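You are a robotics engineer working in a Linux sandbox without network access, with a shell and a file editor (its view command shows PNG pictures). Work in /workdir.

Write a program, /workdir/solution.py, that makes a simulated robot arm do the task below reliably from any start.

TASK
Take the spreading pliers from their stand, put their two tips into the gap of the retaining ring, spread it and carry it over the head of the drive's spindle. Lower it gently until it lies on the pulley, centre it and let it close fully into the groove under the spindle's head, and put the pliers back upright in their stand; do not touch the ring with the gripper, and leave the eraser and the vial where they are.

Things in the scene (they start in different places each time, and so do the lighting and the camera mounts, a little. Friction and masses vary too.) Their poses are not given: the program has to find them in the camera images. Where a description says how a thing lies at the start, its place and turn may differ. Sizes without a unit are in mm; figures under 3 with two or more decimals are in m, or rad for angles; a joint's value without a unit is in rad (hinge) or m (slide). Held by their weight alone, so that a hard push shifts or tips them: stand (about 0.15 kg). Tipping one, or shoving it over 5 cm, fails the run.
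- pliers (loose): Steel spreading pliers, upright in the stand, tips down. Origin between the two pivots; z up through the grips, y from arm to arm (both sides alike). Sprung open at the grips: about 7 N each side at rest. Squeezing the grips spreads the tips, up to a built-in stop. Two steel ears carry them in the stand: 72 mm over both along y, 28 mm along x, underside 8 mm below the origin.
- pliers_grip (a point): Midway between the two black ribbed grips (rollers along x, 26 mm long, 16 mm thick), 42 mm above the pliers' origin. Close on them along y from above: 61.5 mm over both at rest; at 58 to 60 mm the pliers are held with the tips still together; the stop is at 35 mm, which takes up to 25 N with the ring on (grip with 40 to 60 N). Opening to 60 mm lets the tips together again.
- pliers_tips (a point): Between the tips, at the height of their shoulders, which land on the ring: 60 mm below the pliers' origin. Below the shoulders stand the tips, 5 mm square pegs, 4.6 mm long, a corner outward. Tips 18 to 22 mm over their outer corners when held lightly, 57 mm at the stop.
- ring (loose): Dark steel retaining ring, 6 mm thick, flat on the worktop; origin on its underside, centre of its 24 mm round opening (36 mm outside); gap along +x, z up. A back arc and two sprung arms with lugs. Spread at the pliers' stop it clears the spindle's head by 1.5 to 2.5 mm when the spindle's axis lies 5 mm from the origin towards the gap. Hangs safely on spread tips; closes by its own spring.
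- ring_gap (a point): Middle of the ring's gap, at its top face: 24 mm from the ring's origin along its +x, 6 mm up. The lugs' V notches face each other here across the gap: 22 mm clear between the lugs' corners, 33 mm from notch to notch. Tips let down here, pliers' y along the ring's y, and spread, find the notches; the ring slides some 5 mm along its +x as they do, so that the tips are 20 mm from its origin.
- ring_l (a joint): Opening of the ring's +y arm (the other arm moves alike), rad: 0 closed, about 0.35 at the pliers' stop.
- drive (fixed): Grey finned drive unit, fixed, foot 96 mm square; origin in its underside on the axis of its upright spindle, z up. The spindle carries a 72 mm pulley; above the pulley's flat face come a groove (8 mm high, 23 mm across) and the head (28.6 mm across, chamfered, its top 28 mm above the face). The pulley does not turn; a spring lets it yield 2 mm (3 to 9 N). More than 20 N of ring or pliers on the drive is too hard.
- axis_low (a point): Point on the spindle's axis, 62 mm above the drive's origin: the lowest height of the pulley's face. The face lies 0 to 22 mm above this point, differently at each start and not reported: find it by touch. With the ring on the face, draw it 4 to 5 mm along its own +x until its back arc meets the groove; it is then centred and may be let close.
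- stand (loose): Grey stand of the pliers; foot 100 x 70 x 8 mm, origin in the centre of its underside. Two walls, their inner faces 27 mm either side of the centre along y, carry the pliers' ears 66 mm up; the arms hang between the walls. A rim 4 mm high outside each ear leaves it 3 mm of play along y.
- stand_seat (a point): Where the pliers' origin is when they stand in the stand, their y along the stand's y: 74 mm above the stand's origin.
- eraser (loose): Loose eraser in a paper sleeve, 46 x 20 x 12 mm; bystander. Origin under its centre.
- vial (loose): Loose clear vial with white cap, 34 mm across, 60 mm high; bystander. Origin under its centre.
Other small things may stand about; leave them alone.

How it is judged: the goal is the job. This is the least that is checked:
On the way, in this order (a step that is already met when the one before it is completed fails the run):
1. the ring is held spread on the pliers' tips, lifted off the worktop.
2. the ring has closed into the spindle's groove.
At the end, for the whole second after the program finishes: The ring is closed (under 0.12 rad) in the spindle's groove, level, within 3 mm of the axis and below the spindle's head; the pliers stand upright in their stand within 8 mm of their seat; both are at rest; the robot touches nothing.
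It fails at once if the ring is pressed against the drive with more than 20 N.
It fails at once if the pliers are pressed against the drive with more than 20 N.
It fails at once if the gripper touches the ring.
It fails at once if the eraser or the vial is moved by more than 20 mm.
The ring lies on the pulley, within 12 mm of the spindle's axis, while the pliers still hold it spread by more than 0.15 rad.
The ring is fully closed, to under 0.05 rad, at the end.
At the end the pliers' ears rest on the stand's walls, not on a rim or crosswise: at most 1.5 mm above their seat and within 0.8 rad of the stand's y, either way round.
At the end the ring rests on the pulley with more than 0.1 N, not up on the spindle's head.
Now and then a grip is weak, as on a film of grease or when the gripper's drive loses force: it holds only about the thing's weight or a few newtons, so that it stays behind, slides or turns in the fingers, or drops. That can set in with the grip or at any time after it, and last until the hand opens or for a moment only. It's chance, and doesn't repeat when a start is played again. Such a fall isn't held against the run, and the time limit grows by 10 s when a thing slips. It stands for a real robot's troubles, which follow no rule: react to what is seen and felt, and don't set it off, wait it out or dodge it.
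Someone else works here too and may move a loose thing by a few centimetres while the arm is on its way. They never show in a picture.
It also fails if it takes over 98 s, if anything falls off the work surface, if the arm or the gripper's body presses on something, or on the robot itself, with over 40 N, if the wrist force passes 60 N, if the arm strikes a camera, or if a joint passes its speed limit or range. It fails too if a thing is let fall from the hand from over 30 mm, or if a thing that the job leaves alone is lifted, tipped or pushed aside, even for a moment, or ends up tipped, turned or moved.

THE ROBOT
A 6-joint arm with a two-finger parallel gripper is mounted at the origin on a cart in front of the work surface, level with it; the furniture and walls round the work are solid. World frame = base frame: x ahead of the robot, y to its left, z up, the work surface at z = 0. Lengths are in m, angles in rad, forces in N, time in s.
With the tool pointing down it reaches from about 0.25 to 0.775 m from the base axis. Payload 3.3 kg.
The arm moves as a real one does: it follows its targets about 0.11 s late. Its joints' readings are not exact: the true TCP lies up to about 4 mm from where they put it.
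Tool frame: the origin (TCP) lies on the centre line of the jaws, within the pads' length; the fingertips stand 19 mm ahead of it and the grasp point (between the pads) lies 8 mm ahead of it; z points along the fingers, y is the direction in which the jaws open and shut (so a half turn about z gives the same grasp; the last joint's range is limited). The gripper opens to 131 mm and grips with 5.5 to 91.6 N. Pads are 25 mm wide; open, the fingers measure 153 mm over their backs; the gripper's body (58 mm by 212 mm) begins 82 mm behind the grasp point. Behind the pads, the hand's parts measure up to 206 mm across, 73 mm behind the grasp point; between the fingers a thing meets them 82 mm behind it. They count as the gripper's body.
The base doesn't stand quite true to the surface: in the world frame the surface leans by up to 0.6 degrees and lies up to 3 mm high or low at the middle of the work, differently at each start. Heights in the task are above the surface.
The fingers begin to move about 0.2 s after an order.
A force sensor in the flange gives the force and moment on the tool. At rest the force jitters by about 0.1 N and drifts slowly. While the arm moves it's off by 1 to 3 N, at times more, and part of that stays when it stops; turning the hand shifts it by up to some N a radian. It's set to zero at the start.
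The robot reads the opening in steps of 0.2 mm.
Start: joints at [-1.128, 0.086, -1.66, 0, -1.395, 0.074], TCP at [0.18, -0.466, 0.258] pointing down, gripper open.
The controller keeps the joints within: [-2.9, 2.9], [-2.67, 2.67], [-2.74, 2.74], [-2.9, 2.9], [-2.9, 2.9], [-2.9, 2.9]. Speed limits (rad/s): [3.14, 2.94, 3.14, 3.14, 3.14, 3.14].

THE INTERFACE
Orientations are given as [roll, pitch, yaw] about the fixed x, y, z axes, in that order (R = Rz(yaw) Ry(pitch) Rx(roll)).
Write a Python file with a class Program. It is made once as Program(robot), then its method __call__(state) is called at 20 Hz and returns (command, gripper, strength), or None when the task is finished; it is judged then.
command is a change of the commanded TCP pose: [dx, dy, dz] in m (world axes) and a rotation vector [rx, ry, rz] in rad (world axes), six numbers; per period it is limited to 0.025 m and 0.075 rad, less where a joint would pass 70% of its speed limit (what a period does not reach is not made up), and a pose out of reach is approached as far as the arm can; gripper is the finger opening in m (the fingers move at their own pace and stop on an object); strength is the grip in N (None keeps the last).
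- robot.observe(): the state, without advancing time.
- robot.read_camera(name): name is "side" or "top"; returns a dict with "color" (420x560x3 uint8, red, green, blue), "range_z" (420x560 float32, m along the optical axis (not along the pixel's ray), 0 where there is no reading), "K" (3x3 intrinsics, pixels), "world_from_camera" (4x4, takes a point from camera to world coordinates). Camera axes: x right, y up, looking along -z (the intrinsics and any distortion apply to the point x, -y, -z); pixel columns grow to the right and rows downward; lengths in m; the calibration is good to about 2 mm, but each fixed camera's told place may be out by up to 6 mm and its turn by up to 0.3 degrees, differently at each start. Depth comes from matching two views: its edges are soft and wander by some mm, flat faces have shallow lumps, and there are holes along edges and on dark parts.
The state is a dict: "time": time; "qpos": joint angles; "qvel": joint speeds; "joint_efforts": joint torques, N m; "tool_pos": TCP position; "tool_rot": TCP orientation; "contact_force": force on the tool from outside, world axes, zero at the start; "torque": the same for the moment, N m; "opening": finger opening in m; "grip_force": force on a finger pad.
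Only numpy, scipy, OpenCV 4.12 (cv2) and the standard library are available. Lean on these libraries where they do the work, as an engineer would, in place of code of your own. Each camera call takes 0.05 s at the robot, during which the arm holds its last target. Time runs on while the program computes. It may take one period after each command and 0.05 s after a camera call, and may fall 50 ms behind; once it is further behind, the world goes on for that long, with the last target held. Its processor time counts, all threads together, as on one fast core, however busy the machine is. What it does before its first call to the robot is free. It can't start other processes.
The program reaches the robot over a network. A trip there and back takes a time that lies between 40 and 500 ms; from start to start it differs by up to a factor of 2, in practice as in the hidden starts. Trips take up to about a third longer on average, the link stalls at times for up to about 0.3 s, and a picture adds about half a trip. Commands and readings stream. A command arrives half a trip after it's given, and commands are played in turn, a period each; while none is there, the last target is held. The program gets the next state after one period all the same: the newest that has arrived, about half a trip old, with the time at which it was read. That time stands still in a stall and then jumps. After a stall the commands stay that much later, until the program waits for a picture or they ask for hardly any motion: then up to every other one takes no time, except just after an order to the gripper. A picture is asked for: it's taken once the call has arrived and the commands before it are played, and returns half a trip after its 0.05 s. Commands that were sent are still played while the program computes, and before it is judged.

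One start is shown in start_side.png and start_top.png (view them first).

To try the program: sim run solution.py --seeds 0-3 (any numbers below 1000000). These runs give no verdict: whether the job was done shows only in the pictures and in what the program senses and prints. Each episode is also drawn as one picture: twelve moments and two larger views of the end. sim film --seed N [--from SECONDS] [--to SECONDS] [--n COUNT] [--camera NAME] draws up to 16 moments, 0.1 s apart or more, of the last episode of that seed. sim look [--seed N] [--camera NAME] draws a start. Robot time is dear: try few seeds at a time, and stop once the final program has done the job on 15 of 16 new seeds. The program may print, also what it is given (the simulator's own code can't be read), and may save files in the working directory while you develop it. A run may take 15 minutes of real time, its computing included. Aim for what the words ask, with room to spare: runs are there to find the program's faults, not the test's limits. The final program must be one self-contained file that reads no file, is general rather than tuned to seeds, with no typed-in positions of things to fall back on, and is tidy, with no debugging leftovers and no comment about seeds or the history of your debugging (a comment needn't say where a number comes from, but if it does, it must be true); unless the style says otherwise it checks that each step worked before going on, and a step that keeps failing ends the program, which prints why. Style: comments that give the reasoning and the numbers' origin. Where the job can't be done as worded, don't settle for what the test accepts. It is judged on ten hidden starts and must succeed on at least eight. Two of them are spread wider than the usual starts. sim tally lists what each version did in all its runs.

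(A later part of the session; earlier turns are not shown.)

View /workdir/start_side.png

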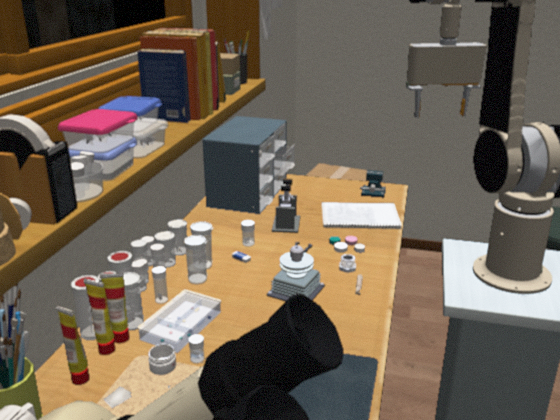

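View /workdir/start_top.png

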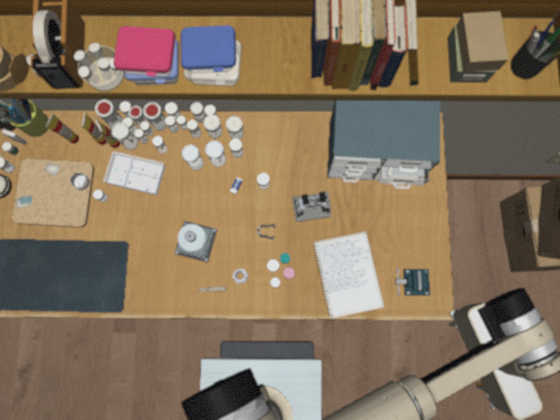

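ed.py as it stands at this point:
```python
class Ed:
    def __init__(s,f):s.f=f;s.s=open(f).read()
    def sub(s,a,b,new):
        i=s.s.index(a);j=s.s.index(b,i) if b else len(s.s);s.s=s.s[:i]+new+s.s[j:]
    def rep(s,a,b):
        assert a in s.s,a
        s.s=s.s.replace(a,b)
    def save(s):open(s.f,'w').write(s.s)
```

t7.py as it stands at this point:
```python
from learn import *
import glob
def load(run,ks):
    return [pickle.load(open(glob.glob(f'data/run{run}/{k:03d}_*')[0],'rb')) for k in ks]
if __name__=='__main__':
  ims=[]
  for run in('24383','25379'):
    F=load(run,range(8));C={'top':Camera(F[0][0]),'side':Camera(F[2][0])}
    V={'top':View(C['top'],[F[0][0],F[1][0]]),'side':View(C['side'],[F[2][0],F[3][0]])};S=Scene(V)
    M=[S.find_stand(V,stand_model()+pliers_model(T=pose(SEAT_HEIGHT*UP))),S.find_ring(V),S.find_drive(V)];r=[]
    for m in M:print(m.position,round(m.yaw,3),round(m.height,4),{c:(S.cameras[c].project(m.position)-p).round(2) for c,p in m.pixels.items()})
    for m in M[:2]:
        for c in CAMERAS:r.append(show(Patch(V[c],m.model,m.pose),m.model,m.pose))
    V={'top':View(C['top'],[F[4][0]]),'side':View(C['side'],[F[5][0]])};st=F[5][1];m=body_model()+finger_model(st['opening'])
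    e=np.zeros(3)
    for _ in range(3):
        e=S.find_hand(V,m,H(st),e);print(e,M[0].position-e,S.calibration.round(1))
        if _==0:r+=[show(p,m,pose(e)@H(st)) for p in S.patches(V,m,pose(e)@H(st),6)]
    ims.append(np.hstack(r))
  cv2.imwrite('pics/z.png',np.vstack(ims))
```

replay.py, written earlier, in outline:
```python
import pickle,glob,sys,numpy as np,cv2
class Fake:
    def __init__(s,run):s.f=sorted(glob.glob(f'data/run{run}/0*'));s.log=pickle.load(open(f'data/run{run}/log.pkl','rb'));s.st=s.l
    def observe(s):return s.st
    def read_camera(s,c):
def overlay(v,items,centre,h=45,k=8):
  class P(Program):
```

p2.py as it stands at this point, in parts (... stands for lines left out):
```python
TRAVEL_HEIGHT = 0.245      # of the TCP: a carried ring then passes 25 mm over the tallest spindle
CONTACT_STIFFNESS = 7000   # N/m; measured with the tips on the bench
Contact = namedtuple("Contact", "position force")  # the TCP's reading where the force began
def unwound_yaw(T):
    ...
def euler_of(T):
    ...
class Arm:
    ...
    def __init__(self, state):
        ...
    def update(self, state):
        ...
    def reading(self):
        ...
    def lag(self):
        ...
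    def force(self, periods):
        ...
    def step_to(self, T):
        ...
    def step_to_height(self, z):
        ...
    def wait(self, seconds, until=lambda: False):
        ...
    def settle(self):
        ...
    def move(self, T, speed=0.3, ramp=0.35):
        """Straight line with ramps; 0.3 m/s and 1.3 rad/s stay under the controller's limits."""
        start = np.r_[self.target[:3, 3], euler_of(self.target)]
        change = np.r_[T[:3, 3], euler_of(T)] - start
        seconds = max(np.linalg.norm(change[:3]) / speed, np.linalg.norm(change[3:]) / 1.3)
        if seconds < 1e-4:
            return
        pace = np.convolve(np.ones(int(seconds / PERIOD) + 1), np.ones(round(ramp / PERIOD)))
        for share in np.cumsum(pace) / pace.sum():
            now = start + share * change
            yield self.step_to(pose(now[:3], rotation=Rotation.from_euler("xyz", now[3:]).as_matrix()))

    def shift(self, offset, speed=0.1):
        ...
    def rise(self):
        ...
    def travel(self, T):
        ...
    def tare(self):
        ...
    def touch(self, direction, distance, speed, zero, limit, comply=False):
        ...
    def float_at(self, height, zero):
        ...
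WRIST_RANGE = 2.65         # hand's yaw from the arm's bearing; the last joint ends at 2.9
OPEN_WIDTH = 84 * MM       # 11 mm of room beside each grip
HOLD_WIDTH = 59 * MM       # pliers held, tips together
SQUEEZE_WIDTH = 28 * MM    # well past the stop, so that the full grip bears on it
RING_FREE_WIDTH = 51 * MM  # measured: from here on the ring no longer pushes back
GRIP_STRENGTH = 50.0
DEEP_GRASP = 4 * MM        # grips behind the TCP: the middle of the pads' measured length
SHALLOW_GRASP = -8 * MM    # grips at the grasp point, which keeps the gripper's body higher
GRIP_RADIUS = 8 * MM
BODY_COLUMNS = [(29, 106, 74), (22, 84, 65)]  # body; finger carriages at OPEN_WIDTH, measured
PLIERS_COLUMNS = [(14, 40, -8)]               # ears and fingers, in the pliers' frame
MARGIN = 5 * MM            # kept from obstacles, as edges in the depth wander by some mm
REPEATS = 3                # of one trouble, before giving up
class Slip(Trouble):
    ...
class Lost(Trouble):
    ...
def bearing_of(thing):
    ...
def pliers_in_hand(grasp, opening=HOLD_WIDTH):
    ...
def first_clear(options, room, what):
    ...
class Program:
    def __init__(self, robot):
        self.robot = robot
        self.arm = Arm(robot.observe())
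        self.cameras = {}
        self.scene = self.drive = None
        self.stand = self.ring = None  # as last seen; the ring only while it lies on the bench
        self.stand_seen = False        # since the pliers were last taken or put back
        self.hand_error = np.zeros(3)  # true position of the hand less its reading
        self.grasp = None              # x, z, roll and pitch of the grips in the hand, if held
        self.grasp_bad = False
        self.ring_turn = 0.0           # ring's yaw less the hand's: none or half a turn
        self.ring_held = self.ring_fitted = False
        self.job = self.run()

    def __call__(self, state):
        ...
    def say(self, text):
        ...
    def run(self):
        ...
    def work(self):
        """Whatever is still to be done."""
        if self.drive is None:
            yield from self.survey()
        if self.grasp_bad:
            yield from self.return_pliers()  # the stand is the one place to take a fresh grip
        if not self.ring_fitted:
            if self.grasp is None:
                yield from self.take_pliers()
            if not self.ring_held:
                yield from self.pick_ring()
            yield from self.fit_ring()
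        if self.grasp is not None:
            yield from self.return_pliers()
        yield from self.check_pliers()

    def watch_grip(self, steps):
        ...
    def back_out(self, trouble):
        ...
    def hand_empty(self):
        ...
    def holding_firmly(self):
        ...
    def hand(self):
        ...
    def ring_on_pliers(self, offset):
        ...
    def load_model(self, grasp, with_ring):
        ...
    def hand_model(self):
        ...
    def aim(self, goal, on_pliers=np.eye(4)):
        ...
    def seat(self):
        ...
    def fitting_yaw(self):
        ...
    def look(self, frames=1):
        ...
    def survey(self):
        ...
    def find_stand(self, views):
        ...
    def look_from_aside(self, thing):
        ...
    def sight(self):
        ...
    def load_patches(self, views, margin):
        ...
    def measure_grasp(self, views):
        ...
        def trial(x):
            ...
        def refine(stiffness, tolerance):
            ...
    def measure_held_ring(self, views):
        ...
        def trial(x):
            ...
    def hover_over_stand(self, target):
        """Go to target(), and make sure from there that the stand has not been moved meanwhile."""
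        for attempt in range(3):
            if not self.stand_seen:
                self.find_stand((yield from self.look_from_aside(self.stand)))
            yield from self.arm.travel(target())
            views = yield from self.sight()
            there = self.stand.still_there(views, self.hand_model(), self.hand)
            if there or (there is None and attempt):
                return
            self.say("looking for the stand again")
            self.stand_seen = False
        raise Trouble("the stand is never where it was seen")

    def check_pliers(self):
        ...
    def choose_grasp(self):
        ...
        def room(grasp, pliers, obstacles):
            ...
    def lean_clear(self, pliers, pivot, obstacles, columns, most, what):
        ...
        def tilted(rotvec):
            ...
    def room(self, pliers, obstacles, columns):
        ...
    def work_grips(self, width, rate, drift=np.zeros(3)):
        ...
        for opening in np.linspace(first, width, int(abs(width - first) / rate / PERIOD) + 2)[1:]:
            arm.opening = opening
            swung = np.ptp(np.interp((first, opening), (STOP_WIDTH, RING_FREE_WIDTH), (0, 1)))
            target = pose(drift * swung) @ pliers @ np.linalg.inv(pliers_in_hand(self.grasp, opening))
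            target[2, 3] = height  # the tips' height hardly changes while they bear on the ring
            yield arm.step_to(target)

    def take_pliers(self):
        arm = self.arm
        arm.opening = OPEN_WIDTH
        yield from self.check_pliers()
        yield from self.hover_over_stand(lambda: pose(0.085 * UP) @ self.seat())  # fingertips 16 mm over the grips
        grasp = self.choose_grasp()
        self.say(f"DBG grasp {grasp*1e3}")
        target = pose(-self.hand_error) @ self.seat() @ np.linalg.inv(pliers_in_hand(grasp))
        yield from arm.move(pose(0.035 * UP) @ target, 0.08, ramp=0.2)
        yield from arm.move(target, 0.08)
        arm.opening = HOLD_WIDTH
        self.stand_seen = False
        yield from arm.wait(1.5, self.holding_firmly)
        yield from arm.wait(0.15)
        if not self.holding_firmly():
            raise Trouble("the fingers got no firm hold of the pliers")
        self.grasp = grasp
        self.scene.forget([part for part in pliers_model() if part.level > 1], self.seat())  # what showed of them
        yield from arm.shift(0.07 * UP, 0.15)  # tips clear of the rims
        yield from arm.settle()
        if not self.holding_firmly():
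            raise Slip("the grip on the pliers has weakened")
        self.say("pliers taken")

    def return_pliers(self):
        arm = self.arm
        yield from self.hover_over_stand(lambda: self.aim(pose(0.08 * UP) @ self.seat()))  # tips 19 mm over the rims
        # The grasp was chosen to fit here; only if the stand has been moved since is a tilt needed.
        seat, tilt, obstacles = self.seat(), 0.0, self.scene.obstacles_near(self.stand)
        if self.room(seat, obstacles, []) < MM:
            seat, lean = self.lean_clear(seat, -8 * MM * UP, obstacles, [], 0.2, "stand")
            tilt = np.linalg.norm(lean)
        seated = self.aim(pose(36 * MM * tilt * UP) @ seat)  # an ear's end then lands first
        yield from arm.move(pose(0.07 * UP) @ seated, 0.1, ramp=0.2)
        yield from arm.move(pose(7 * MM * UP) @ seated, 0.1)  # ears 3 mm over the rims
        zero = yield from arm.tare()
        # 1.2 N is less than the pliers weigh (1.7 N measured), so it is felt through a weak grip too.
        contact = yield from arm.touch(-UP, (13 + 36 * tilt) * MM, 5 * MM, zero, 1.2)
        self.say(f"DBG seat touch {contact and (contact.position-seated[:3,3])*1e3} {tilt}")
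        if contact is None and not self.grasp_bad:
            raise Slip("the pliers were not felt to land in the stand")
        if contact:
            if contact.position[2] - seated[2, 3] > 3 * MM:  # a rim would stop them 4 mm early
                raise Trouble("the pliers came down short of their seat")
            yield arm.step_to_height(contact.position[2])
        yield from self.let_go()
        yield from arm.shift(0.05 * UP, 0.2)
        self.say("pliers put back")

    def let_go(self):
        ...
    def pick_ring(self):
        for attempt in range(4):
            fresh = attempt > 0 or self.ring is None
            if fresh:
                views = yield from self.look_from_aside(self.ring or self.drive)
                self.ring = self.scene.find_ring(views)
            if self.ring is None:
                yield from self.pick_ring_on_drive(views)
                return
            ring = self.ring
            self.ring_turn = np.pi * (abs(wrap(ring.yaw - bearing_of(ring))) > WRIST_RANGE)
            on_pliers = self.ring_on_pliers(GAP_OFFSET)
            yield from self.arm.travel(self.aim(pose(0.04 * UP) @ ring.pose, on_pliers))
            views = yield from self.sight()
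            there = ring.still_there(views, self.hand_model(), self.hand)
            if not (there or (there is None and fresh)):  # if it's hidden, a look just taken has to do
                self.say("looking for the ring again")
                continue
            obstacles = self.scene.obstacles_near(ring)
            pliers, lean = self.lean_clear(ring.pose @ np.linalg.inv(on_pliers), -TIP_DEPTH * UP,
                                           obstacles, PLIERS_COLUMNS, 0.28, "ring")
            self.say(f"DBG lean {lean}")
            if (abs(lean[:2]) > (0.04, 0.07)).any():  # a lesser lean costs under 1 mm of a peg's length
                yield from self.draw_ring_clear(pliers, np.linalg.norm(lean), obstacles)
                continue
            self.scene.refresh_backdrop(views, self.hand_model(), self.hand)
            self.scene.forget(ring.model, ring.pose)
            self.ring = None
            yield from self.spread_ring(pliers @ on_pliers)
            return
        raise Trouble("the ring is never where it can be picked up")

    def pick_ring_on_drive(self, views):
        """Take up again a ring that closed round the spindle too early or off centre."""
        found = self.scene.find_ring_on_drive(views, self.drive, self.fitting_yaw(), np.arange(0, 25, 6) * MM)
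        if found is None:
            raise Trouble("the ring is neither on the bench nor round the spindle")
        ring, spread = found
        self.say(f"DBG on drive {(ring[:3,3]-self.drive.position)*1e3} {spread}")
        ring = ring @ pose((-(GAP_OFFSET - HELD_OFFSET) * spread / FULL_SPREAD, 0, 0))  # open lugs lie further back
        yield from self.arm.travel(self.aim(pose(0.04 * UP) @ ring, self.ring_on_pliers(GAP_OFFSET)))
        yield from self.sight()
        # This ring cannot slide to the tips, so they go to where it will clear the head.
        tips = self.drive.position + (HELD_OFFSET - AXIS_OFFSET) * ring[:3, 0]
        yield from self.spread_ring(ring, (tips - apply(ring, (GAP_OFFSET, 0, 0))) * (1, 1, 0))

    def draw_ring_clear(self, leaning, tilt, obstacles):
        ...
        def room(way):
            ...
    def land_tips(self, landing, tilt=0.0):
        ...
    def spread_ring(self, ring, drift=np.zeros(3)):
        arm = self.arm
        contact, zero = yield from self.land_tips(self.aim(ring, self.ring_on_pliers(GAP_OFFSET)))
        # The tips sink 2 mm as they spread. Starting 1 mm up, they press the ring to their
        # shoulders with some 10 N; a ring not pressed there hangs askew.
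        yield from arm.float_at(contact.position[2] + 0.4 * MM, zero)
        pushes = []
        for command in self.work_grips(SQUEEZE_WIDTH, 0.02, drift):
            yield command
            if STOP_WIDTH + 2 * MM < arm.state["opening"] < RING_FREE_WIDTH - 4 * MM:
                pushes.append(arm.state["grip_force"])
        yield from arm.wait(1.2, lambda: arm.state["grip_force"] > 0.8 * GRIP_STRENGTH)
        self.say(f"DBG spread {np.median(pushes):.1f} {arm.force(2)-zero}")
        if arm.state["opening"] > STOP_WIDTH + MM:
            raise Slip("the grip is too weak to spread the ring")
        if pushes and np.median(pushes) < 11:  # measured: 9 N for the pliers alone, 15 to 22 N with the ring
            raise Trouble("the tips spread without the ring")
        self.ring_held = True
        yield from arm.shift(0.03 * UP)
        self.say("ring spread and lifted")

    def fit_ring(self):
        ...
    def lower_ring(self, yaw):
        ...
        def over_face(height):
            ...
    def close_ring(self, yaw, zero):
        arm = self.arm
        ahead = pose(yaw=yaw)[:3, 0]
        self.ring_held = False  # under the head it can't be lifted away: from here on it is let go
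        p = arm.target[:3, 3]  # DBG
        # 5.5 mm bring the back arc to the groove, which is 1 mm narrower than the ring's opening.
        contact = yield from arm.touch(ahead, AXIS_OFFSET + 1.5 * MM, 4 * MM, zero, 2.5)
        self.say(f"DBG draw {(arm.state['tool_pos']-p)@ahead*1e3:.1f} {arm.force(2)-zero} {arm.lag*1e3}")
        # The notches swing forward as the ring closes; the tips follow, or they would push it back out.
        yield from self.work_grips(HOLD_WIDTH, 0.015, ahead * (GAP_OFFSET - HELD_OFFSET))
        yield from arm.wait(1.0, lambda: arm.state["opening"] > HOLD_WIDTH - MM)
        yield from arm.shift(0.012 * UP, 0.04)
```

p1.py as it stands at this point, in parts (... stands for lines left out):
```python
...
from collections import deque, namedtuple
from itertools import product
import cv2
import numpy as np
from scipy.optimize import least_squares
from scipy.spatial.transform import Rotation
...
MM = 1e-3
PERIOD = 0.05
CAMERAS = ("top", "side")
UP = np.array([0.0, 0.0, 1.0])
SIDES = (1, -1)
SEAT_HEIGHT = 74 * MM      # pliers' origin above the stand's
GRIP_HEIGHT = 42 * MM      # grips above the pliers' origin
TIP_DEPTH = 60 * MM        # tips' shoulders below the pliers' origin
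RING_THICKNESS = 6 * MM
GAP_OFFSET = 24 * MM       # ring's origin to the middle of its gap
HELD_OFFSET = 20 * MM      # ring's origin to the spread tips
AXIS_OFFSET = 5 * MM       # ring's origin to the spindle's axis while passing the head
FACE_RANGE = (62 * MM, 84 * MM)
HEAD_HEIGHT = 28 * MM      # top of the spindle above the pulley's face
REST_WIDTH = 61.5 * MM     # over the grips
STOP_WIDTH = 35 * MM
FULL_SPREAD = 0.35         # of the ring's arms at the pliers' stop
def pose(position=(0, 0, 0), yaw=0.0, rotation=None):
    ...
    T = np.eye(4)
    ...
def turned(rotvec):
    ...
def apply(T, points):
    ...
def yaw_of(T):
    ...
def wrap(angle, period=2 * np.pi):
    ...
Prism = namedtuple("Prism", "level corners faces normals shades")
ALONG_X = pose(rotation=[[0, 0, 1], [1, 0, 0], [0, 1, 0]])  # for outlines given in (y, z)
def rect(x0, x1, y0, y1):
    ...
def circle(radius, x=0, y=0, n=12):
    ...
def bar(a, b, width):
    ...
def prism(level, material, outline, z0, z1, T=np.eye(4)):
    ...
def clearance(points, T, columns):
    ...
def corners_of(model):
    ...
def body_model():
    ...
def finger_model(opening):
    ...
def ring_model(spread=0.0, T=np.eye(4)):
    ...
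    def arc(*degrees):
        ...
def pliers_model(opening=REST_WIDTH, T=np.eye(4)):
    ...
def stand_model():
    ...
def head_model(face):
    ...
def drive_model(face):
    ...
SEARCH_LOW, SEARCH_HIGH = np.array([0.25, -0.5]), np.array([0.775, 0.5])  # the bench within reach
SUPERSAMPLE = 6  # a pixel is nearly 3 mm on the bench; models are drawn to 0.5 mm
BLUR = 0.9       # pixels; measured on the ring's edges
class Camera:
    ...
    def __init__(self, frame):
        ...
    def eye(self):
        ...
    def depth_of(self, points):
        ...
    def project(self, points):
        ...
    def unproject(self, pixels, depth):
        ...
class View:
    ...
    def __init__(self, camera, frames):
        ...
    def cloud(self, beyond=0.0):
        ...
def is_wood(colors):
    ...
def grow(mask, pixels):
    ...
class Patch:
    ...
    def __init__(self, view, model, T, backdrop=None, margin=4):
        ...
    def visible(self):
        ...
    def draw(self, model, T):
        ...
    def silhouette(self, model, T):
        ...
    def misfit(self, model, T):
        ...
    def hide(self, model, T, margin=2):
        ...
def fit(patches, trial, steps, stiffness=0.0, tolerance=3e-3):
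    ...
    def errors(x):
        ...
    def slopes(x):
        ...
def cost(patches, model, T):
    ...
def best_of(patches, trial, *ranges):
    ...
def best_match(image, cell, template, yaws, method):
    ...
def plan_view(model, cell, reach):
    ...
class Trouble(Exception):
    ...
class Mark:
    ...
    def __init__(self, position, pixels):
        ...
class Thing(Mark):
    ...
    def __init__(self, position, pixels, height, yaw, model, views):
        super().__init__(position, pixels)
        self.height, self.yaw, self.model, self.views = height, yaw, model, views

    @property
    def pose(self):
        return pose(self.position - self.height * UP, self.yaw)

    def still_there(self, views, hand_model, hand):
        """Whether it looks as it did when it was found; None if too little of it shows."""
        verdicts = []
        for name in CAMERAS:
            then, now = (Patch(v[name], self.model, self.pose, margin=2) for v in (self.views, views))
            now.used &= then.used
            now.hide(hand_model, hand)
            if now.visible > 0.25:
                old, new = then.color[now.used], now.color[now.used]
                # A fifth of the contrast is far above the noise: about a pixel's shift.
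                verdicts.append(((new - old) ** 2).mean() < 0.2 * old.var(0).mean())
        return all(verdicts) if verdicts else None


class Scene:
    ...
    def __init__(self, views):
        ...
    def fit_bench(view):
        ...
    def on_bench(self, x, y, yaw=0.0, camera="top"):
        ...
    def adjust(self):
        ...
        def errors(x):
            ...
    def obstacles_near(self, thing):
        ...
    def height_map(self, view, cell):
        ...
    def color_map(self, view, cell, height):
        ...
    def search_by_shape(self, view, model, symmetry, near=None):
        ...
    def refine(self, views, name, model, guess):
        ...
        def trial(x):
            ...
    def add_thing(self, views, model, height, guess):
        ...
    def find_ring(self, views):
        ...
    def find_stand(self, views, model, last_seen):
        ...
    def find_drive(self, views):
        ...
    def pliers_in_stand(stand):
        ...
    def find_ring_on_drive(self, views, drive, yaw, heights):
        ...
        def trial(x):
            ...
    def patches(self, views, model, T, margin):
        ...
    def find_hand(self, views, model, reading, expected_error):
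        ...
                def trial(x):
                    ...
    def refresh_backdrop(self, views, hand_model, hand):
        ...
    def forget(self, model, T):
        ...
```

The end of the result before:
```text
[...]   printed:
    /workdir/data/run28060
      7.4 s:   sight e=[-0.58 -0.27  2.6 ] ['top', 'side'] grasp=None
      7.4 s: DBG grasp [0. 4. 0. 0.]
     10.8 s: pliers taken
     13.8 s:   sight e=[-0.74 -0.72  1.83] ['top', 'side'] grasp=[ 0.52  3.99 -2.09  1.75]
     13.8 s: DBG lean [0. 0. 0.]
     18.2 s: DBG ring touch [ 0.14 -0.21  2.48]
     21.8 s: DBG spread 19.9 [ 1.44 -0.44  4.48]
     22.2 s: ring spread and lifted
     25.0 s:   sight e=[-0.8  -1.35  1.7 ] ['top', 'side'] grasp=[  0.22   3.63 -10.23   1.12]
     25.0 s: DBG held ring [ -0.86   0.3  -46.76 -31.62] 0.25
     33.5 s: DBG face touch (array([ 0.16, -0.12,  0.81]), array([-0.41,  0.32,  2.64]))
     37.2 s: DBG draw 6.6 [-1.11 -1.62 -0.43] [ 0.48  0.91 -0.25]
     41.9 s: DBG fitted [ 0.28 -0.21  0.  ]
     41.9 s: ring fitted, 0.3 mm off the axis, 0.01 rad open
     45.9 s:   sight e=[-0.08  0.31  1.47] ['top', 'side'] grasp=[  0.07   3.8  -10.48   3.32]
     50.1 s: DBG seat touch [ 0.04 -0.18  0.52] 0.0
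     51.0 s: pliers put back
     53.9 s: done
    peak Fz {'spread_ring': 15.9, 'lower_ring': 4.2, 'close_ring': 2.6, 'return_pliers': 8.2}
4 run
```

```bash
cd /workdir; python3 - <<'E'
import pickle,numpy as np,glob
from scipy.optimize import least_squares
np.set_printoptions(precision=3,suppress=True)
A=[]
for f in glob.glob('data/run*/log.pkl'):
    L=pickle.load(open(f,'rb'));v=np.array([abs(l[0]['qvel']) for l in L]);i=v.max(1).argmax();q=np.array([l[0]['qpos'] for l in L])
    print(f,v[i],L[i][0]['tool_pos'],L[i][3],q.min(0),q.max(0),L[q[:,2].argmax()][0]['tool_pos'])
    A+=[(*l[0]['qpos'][1:3],np.hypot(*l[0]['tool_pos'][:2]),l[0]['tool_pos'][2]) for l in L if abs(abs(l[0]['tool_rot'][0])-np.pi)<.003 and abs(l[0]['tool_rot'][1])<.003]
A=np.array(A)
def f(x):
    a,b=A[:,0],A[:,0]-A[:,1]
    return np.r_[np.hypot(x[0]*np.sin(a)+x[1]*np.sin(b),x[3])-A[:,2],x[0]*np.cos(a)+x[1]*np.cos(b)+x[2]-A[:,3]]
r=least_squares(f,[.35,.45,0,.03]);print(r.x,r.fun.std())
E
```

```text
data/run26985/log.pkl [0.192 0.026 0.033 0.001 0.005 1.472] [ 0.572 -0.169  0.248] watch_grip/work/pick_ring/travel/move [-1.128 -0.172 -1.938 -0.014 -1.455 -0.86 ] [ 0.757  0.526 -1.23   0.018 -1.102  2.334] [ 0.541 -0.347  0.242]
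data/run28060/log.pkl [0.728 0.003 0.001 0.002 0.001 0.19 ] [0.38  0.163 0.244] watch_grip/work/return_pliers/hover_over_stand/travel/move [-1.128 -0.127 -1.899 -0.    -1.409 -0.8  ] [ 0.714  0.426 -1.418  0.018 -1.122  0.074] [ 0.555 -0.195  0.244]
data/run28159/log.pkl [0.159 0.03  0.038 0.002 0.009 1.456] [ 0.577 -0.141  0.248] watch_grip/work/pick_ring/travel/move [-1.128 -0.197 -1.959 -0.125 -1.425 -0.493] [ 0.97   0.467 -1.331  0.006 -1.125  2.427] [ 0.567 -0.24   0.247]
data/run28516/log.pkl [0.846 0.071 0.002 0.578 0.006 2.089] [0.537 0.001 0.249] watch_grip/work/fit_ring/lower_ring/travel/move [-1.128 -0.116 -1.97  -0.338 -1.478 -2.062] [ 0.788  0.583 -1.119  0.144 -0.827  0.074] [ 0.667 -0.1    0.242]
[ 0.392  0.472 -0.05   0.039] 0.00035002501132323213
```

```bash
cd /workdir; python3 - <<'E'
from ed import Ed
e=Ed('p2.py')
e.rep('''        """Straight line with ramps; 0.3 m/s and 1.3 rad/s stay under the controller's limits."""''','''        """Straight line with ramps, under the controller's 1.5 rad/s (hand) and 2.2 rad/s (last joint)."""''')
e.rep('''        seconds = max(np.linalg.norm(change[:3]) / speed, np.linalg.norm(change[3:]) / 1.3)
''','''        wrist = change[5] - np.arctan2(T[1, 3], T[0, 3]) + np.arctan2(start[1], start[0])
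        seconds = max(np.linalg.norm(change[:3]) / speed, np.linalg.norm(change[3:]) / 1.3, abs(wrist) / 1.7)
''')
e.rep('''        # 5.5 mm bring the back arc to the groove, which is 1 mm narrower than the ring's opening.
        contact = yield from arm.touch(ahead, AXIS_OFFSET + 1.5 * MM''','''        # The back arc meets the groove after some 5 mm. The pliers and the arm's joints give,
        # so that it takes up to 2.5 mm more of the hand's travel to be felt.
        contact = yield from arm.touch(ahead, AXIS_OFFSET + 2.5 * MM''')
e.rep("if pushes and np.median(pushes) < 11:  # measured: 9 N for the pliers alone, 15 to 22 N with the ring","if pushes and np.median(pushes) < 12.5:  # measured: 9 to 11 N without the ring, 15 to 22 N with it")
e.save()
E
cat > inj.py <<'E'

_Q=Program
class Program(_Q):
    t0=None;over=False
    def __call__(s,st):
        c=super().__call__(st)
        if c is None or s.over:return c
        tag=s.log[-1][3];key,delay,dur=MODE
        if s.t0 is None and key in tag:s.t0=st['time']+delay
        if s.t0 is not None and st['time']>s.t0:
            if c[1]>.07 or st['time']>s.t0+dur:s.over=True;print('inject end',st['time'],'from',s.t0)
            else:return c[0],c[1],5.5
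        return c
E
rm -r data/run*
run(){ (cat p1.py p2.py dev.py; echo "MODE=$2"; cat inj.py) > try_$1.py; sim run try_$1.py --seeds $1 | grep -v -e unexplained.0.[0-3] -e drawn -e lean -e 'DBG grasp'; }
run 15 "('take_pliers/shift',0.3,99)"; run 17 "('lower_ring/travel',1.2,99)"; run 22 "('lower_ring/touch',2.2,99)"
```

```text
seed 15: ran (80.92 s, 13.53 s of it while the program computed)
  peaks (forces smoothed over 0.04 s; joint_speed as a share of its limit): {'wrist_N': 14.04, 'joint_speed': 0.52}
  printed:
    /workdir/data/run24968
      7.2 s:   sight e=[0.58 1.43 1.34] ['top', 'side'] grasp=None
     10.6 s: the grip on the pliers has weakened
     15.9 s: DBG unexplained 0.40
     15.9 s:   sight e=[0.66 1.61 1.46] ['top', 'side'] grasp=[ 0.14  3.67 -4.41  3.21]
     20.0 s: DBG seat touch [ 0.04 -0.26  0.53] 0.0
    inject end 20.025 from 9.9417
     21.0 s: pliers put back
     26.7 s:   sight e=[0.55 1.64 1.52] ['top', 'side'] grasp=None
     29.9 s: pliers taken
     33.5 s:   sight e=[-0.5   0.82  0.79] ['top', 'side'] grasp=[0.08 3.24 5.24 0.12]
     39.2 s: DBG ring touch [ 0.17 -0.29  1.36]
     42.9 s: DBG spread 19.0 [2.77 1.83 6.31]
     43.3 s: ring spread and lifted
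     47.0 s:   sight e=[-0.88  0.92  0.48] ['top', 'side'] grasp=[ 0.31  3.01 13.57  3.  ]
     47.0 s: DBG held ring [ -0.6   -0.04 -22.11 -18.12] 0.18
     56.2 s: DBG face touch (array([ 0.14, -0.03,  0.34]), array([-0.07,  0.17,  2.52]))
     60.8 s: DBG draw 7.1 [-1.05 -2.37 -0.53] [ 0.69  1.15 -0.26]
     66.0 s: DBG fitted [0.54 0.24 0.  ]
     66.0 s: ring fitted, 0.6 mm off the axis, 0.01 rad open
     70.0 s:   sight e=[1.18 0.56 1.32] ['top', 'side'] grasp=[ 0.58  3.04 11.99 13.69]
     74.6 s: DBG seat touch [ 0.14 -0.31  0.35] 0.0
     75.8 s: pliers put back
     78.7 s: done
    peak Fz {'return_pliers': 16.3, 'spread_ring': 13.3, 'lower_ring': 4.2, 'close_ring': 4.0}
1 run
seed 17: ran (99.06 s, 15.08 s of it while the program computed)
  peaks (forces smoothed over 0.04 s; joint_speed as a share of its limit): {'wrist_N': 25.16, 'joint_speed': 0.52}
  printed:
    /workdir/data/run26598
      6.6 s:   sight e=[-0.96  1.5   0.24] ['top', 'side'] grasp=None
      9.9 s: pliers taken
     14.2 s:   sight e=[-1.19  1.12 -0.23] ['top', 'side'] grasp=[ 0.4   3.17  4.74 -2.95]
     19.7 s: DBG ring touch [ 0.2  -0.22  1.67]
     23.3 s: DBG spread 20.1 [-1.77 -3.54  9.51]
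     23.8 s: ring spread and lifted
     25.4 s: the grip has given way to the ring's spring
     32.0 s:   sight e=[-0.12  0.81  0.49] ['top', 'side'] grasp=[ 0.28  3.3   4.48 -4.44]
     36.4 s: DBG seat touch [ 0.12 -0.12 -0.17] 0.0
    inject end 36.4333 from 25.0417
     37.3 s: pliers put back
     43.5 s:   sight e=[-0.11  0.81  0.46] ['top', 'side'] grasp=None
     46.6 s: pliers taken
     53.8 s:   sight e=[-1.23  0.91 -0.14] ['top', 'side'] grasp=[ 0.29  3.58  6.42 -3.35]
     59.2 s: DBG ring touch [ 0.16 -0.27  1.75]
     63.0 s: DBG spread 21.4 [-5.26 -3.03 20.42]
     63.5 s: ring spread and lifted
     66.8 s:   sight e=[-1.73  1.38 -0.24] ['top', 'side'] grasp=[-0.49  3.65 22.95  0.64]
     66.8 s: DBG held ring [ -0.76  -0.06 -58.51 -14.99] 0.16
     76.0 s: DBG face touch (array([ 0.17, -0.02,  0.17]), array([0.  , 0.24, 2.65]))
     79.3 s: DBG draw 6.4 [-1.4  -2.52  0.17] [ 0.82  1.21 -0.27]
     84.7 s: DBG fitted [-0.13 -0.14  0.  ]
     84.7 s: ring fitted, 0.2 mm off the axis, 0.00 rad open
     88.9 s:   sight e=[0.6  0.18 0.85] ['top', 'side'] grasp=[-0.7   3.94 21.22  4.07]
     93.1 s: DBG seat touch [ 0.1  -0.18  0.92] 0.0
     94.2 s: pliers put back
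     97.0 s: done
    peak Fz {'spread_ring': 26.2, 'lower_ring': 3.9, 'return_pliers': 14.1, 'close_ring': 0.8}
1 run
seed 22: ran (80.38 s, 16.38 s of it while the program computed)
  peaks (forces smoothed over 0.04 s; joint_speed as a share of its limit): {'wrist_N': 14.8, 'joint_speed': 0.51}
  printed:
    /workdir/data/run28060
      6.7 s:   sight e=[-0.73 -0.44  2.37] ['top', 'side'] grasp=None
      9.9 s: pliers taken
     12.9 s:   sight e=[-0.56 -0.58  1.92] ['top', 'side'] grasp=[ 0.17  3.65 -0.53  3.43]
     17.1 s: DBG ring touch [ 0.13 -0.18  2.51]
     21.3 s: DBG spread 19.4 [ 0.11  0.24 -0.46]
     21.8 s: ring spread and lifted
     24.5 s:   sight e=[-0.73 -0.97  1.85] ['top', 'side'] grasp=[ -0.27   3.28 -11.52   4.22]
     24.5 s: DBG held ring [ -0.49  -0.23 -47.24 -18.62] 0.17
     30.7 s: the grip has given way to the ring's spring
     36.7 s:   sight e=[-0.03  0.28  1.28] ['top', 'side'] grasp=[  1.09   3.66  -5.68 -48.14]
     41.8 s: DBG seat touch [ 0.18 -0.23  0.83] 0.0
    inject end 41.875 from 30.3083
     42.9 s: pliers put back
     48.7 s:   sight e=[-0.11  0.47  1.36] ['top', 'side'] grasp=None
     51.8 s: pliers taken
     55.1 s: DBG on drive [-4.63 -5.83 12.03] 0.17118668932147785
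     57.9 s:   sight e=[-0.99 -1.06  1.78] ['top', 'side'] grasp=[ 0.2   3.73 -1.79  2.82]
     61.1 s: DBG ring touch [ 0.21 -0.03  8.81]
     61.1 s: the tips did not go into the ring's gap
     63.3 s: DBG on drive [-4.62 -5.86 11.93] 0.17123577813129445
     66.1 s:   sight e=[-0.9  -1.05  1.81] ['top', 'side'] grasp=[  1.03   3.59  -7.   -11.87]
     69.7 s: DBG ring touch [0.28 0.01 7.89]
     69.7 s: the tips did not go into the ring's gap
     72.0 s: DBG on drive [-4.62 -5.88 11.97] 0.17194558606184634
     74.8 s:   sight e=[-0.88 -1.04  1.82] ['top', 'side'] grasp=[  1.41   3.63 -10.54 -27.31]
     78.3 s: DBG ring touch [ 0.28 -0.09  7.48]
     78.3 s: the tips did not go into the ring's gap
     79.0 s: giving up: the tips did not go into the ring's gap
    peak Fz {'spread_ring': 15.4, 'lower_ring': 1.7, 'return_pliers': 8.8}
1 run
```

```bash
cd /workdir; cat > t15.py <<'E'
from t7 import *
from replay import overlay
import os
run='28060';F=load(run,range(4));C={'top':Camera(F[0][0]),'side':Camera(F[2][0])}
V={'top':View(C['top'],[F[0][0],F[1][0]]),'side':View(C['side'],[F[2][0],F[3][0]])};S=Scene(V);S.find_ring(V);d=S.find_drive(V)
n=len(os.listdir('data/run'+run))-1;F=load(run,(n-4,n-3));V={c:View(C[c],[f[0]]) for c,f in zip(CAMERAS,F)}
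a=d.position-C['top'].eye;T,sp=S.find_ring_on_drive(V,d,np.arctan2(a[1],a[0]),np.arange(0,25,6)*MM);print((T[:3,3]-d.position)*1e3,sp,T[2,0])
cv2.imwrite('pics/z.png',np.hstack([overlay(V[c],m,d.position+.01*UP,20,11) for c in CAMERAS for m in([],[(ring_model(sp),T)])]))
E
python3 t15.py
```

View /workdir/pics/z.png

```text
[-4.63 -5.85 12.22] 0.17368011350293994 0.0
```

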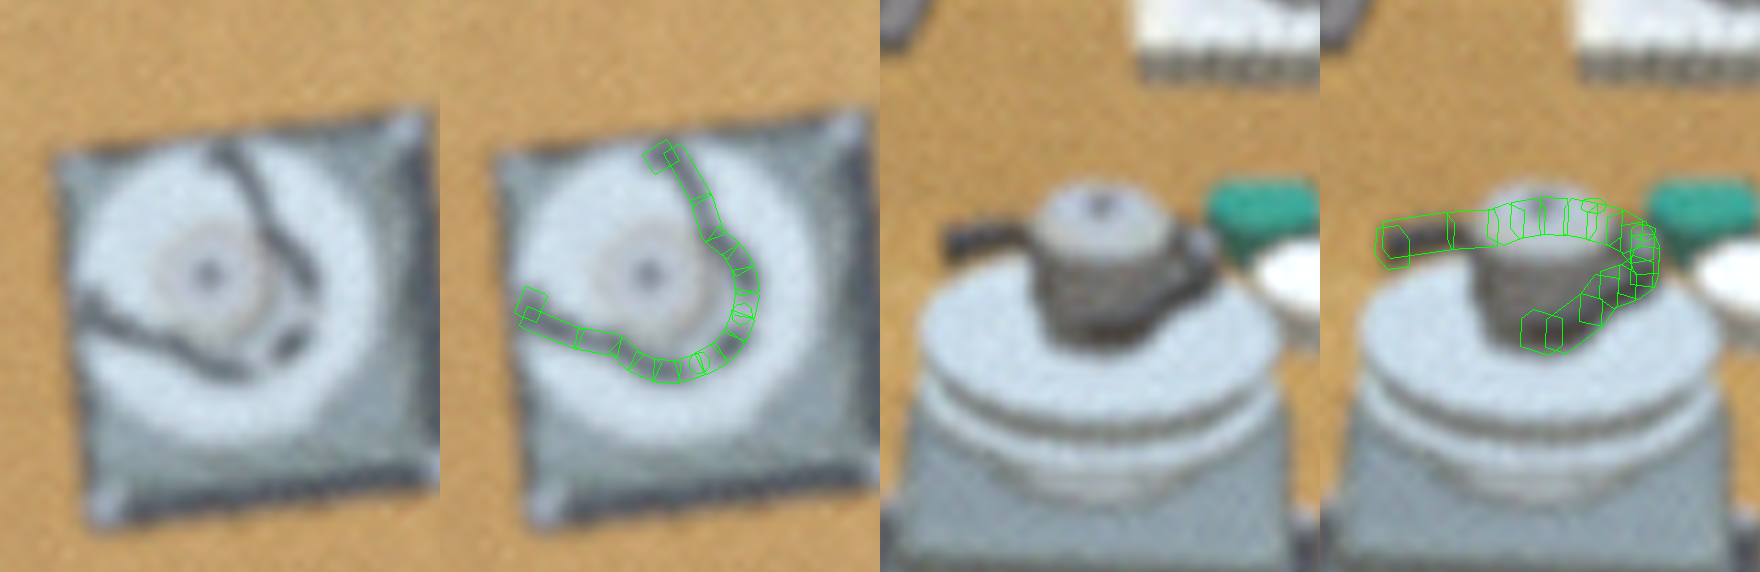

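```bash
cd /workdir; python3 - <<'E'
from ed import Ed
e=Ed('p1.py')
e.rep('''    def still_there(self, views, hand_model, hand):
        """Whether it looks as it did when it was found; None if too little of it shows."""''','''    def still_there(self, views, *ignored):
        """Whether it looks as when it was found; None if too little shows past the ignored (model, pose)s."""''')
e.rep('''            now.hide(hand_model, hand)
''','''            for model, T in ignored:
                now.hide(model, T)
''')
e.save()
e=Ed('p2.py')
e.rep("ring.still_there(views, self.hand_model(), self.hand)","ring.still_there(views, (self.hand_model(), self.hand))")
e.rep('''            there = self.stand.still_there(views, self.hand_model(), self.hand)
''','''            ignored = [(self.hand_model(), self.hand)]
            if self.grasp_bad:  # it may last have been seen with the pliers in it
                ignored.append((pliers_model(), self.seat()))
            there = self.stand.still_there(views, *ignored)
''')
e.rep("self.stand_seen = False        # since the pliers were last taken or put back","self.stand_seen = False        # and no reason to doubt since what was seen")
e.rep('''            yield from self.return_pliers()  # the stand is the one place to take a fresh grip
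''','''            yield from self.seat_pliers()  # the stand is the one place to take a fresh grip
            yield from self.grip_pliers()
''')
e.rep("        if self.grasp_bad:\n            yield from self.seat","        if self.grasp_bad and not self.ring_fitted:\n            yield from self.seat")
e.rep('''            yield from self.return_pliers()
''','''            yield from self.seat_pliers()
''')
e.rep("def return_pliers","def seat_pliers")
e.rep('''        yield from arm.shift(0.05 * UP, 0.2)
''','')
e.sub("    def take_pliers","        yield from arm.wait(1.5, self.holding_firmly)",'''    def take_pliers(self):
        self.arm.opening = OPEN_WIDTH
        yield from self.check_pliers()
        yield from self.hover_over_stand(lambda: pose(0.085 * UP) @ self.seat())  # fingertips 16 mm over the grips
        yield from self.grip_pliers()

    def grip_pliers(self):
        arm = self.arm
        grasp = self.choose_grasp()
        self.say(f"DBG grasp {grasp*1e3}")
        target = pose(-self.hand_error) @ self.seat() @ np.linalg.inv(pliers_in_hand(grasp))
        if arm.target[2, 3] > target[2, 3] + 0.03:  # line up before going down
            yield from arm.move(pose(0.035 * UP) @ target, 0.08, ramp=0.2)
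        yield from arm.move(target, 0.08)
        arm.opening = HOLD_WIDTH
        self.stand_seen = False
''')
e.rep("        self.grasp = grasp\n","        self.grasp, self.stand_seen = grasp, True\n")
e.rep('''        # This ring cannot slide''','''        # Together, the tips' shoulders would land on the head: open them nearly to the notches.
        width = np.interp(spread, (0, FULL_SPREAD), (RING_FREE_WIDTH, STOP_WIDTH))
        yield from self.work_grips(width + 2 * MM, 0.03)
        yield from self.arm.wait(0.5)
        # This ring cannot slide''')
e.rep("contact.position[2] + 0.4 * MM","contact.position[2] + 0.6 * MM")
e.save()
E
sed -i 's/return_pliers/seat_pliers/' dev.py; rm -r data/run*
run(){ (cat p1.py p2.py dev.py; echo "MODE=$2"; cat inj.py) > try_$1.py; sim run try_$1.py --seeds $1 | grep -v -e unexplained.0.[0-3] -e drawn -e lean -e 'DBG grasp' -e sight; }
run 22 "('lower_ring/touch',2.2,99)"; run 23 "('lower_ring/travel',0.8,0.4)"
```

```text
seed 22: stopped at 98.01 s: out of time (98.01 s, 20.95 s of it while the program computed)
  peaks (forces smoothed over 0.04 s; joint_speed as a share of its limit): {'wrist_N': 12.95, 'joint_speed': 0.51}
  printed:
    /workdir/data/run28060
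     10.1 s: pliers taken
     17.4 s: DBG ring touch [ 0.12 -0.24  2.49]
     21.3 s: DBG spread 19.0 [ 2.22 -0.74  3.85]
     21.8 s: ring spread and lifted
     24.6 s: DBG held ring [ -0.47  -0.19 -42.67 -15.72] 0.16
     30.8 s: the grip has given way to the ring's spring
     39.6 s: DBG seat touch [ 0.16 -0.38  0.92] 0.0
    inject end 39.65 from 30.3917
     40.1 s: pliers put back
     42.3 s: pliers taken
     45.8 s: DBG on drive [-4.55 -5.84 12.26] 0.17073835991156017
     57.2 s: DBG ring touch [ 0.09 -0.19 -0.11]
     59.8 s: DBG spread 8.6 [-0.01 -0.18 -0.65]
     59.8 s: the tips spread without the ring
     63.1 s: DBG on drive [-3.46 -4.81  6.35] 0.17073407818478048
     73.9 s: DBG ring touch [ 0.13 -0.25 -1.49]
     77.2 s: DBG spread 9.0 [ 0.11  0.16 -0.16]
     77.2 s: the tips spread without the ring
     80.8 s: DBG on drive [-4.93 -6.47  2.1 ] 0.027012875998203623
     89.5 s: DBG ring touch [ 0.16 -0.35  1.54]
     92.4 s: DBG spread 14.4 [-0.22  0.08 -0.53]
     92.8 s: ring spread and lifted
     93.8 s: DBG held ring [ -0.62   0.19 -41.22 -12.83] 0.23
1 run
seed 23: ran (45.54 s, 12.0 s of it while the program computed)
  peaks (forces smoothed over 0.04 s; joint_speed as a share of its limit): {'wrist_N': 10.7, 'joint_speed': 0.45}; upsets: ['ring was moved 27 mm at 5.8 s']
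  printed:
    /workdir/data/run25140
     10.0 s: pliers taken
     13.9 s: looking for the ring again
     26.0 s: DBG ring touch [ 0.11 -0.22  1.  ]
     29.6 s: DBG spread 16.6 [0.52 0.5  2.23]
     30.1 s: ring spread and lifted
     31.2 s: the grip has given way to the ring's spring
    inject end 31.3917 from 30.975
     34.2 s: DBG held ring [ -0.48  -0.11 -42.13 -27.19] 1.71
     34.2 s: the ring is no longer on the tips
     40.5 s: the ring is neither on the bench nor round the spindle
     41.9 s: the ring is neither on the bench nor round the spindle
     43.3 s: the ring is neither on the bench nor round the spindle
     43.3 s: giving up: the ring is neither on the bench nor round the spindle
    peak Fz {'spread_ring': 6.0, 'lower_ring': 1.1}
1 run
```

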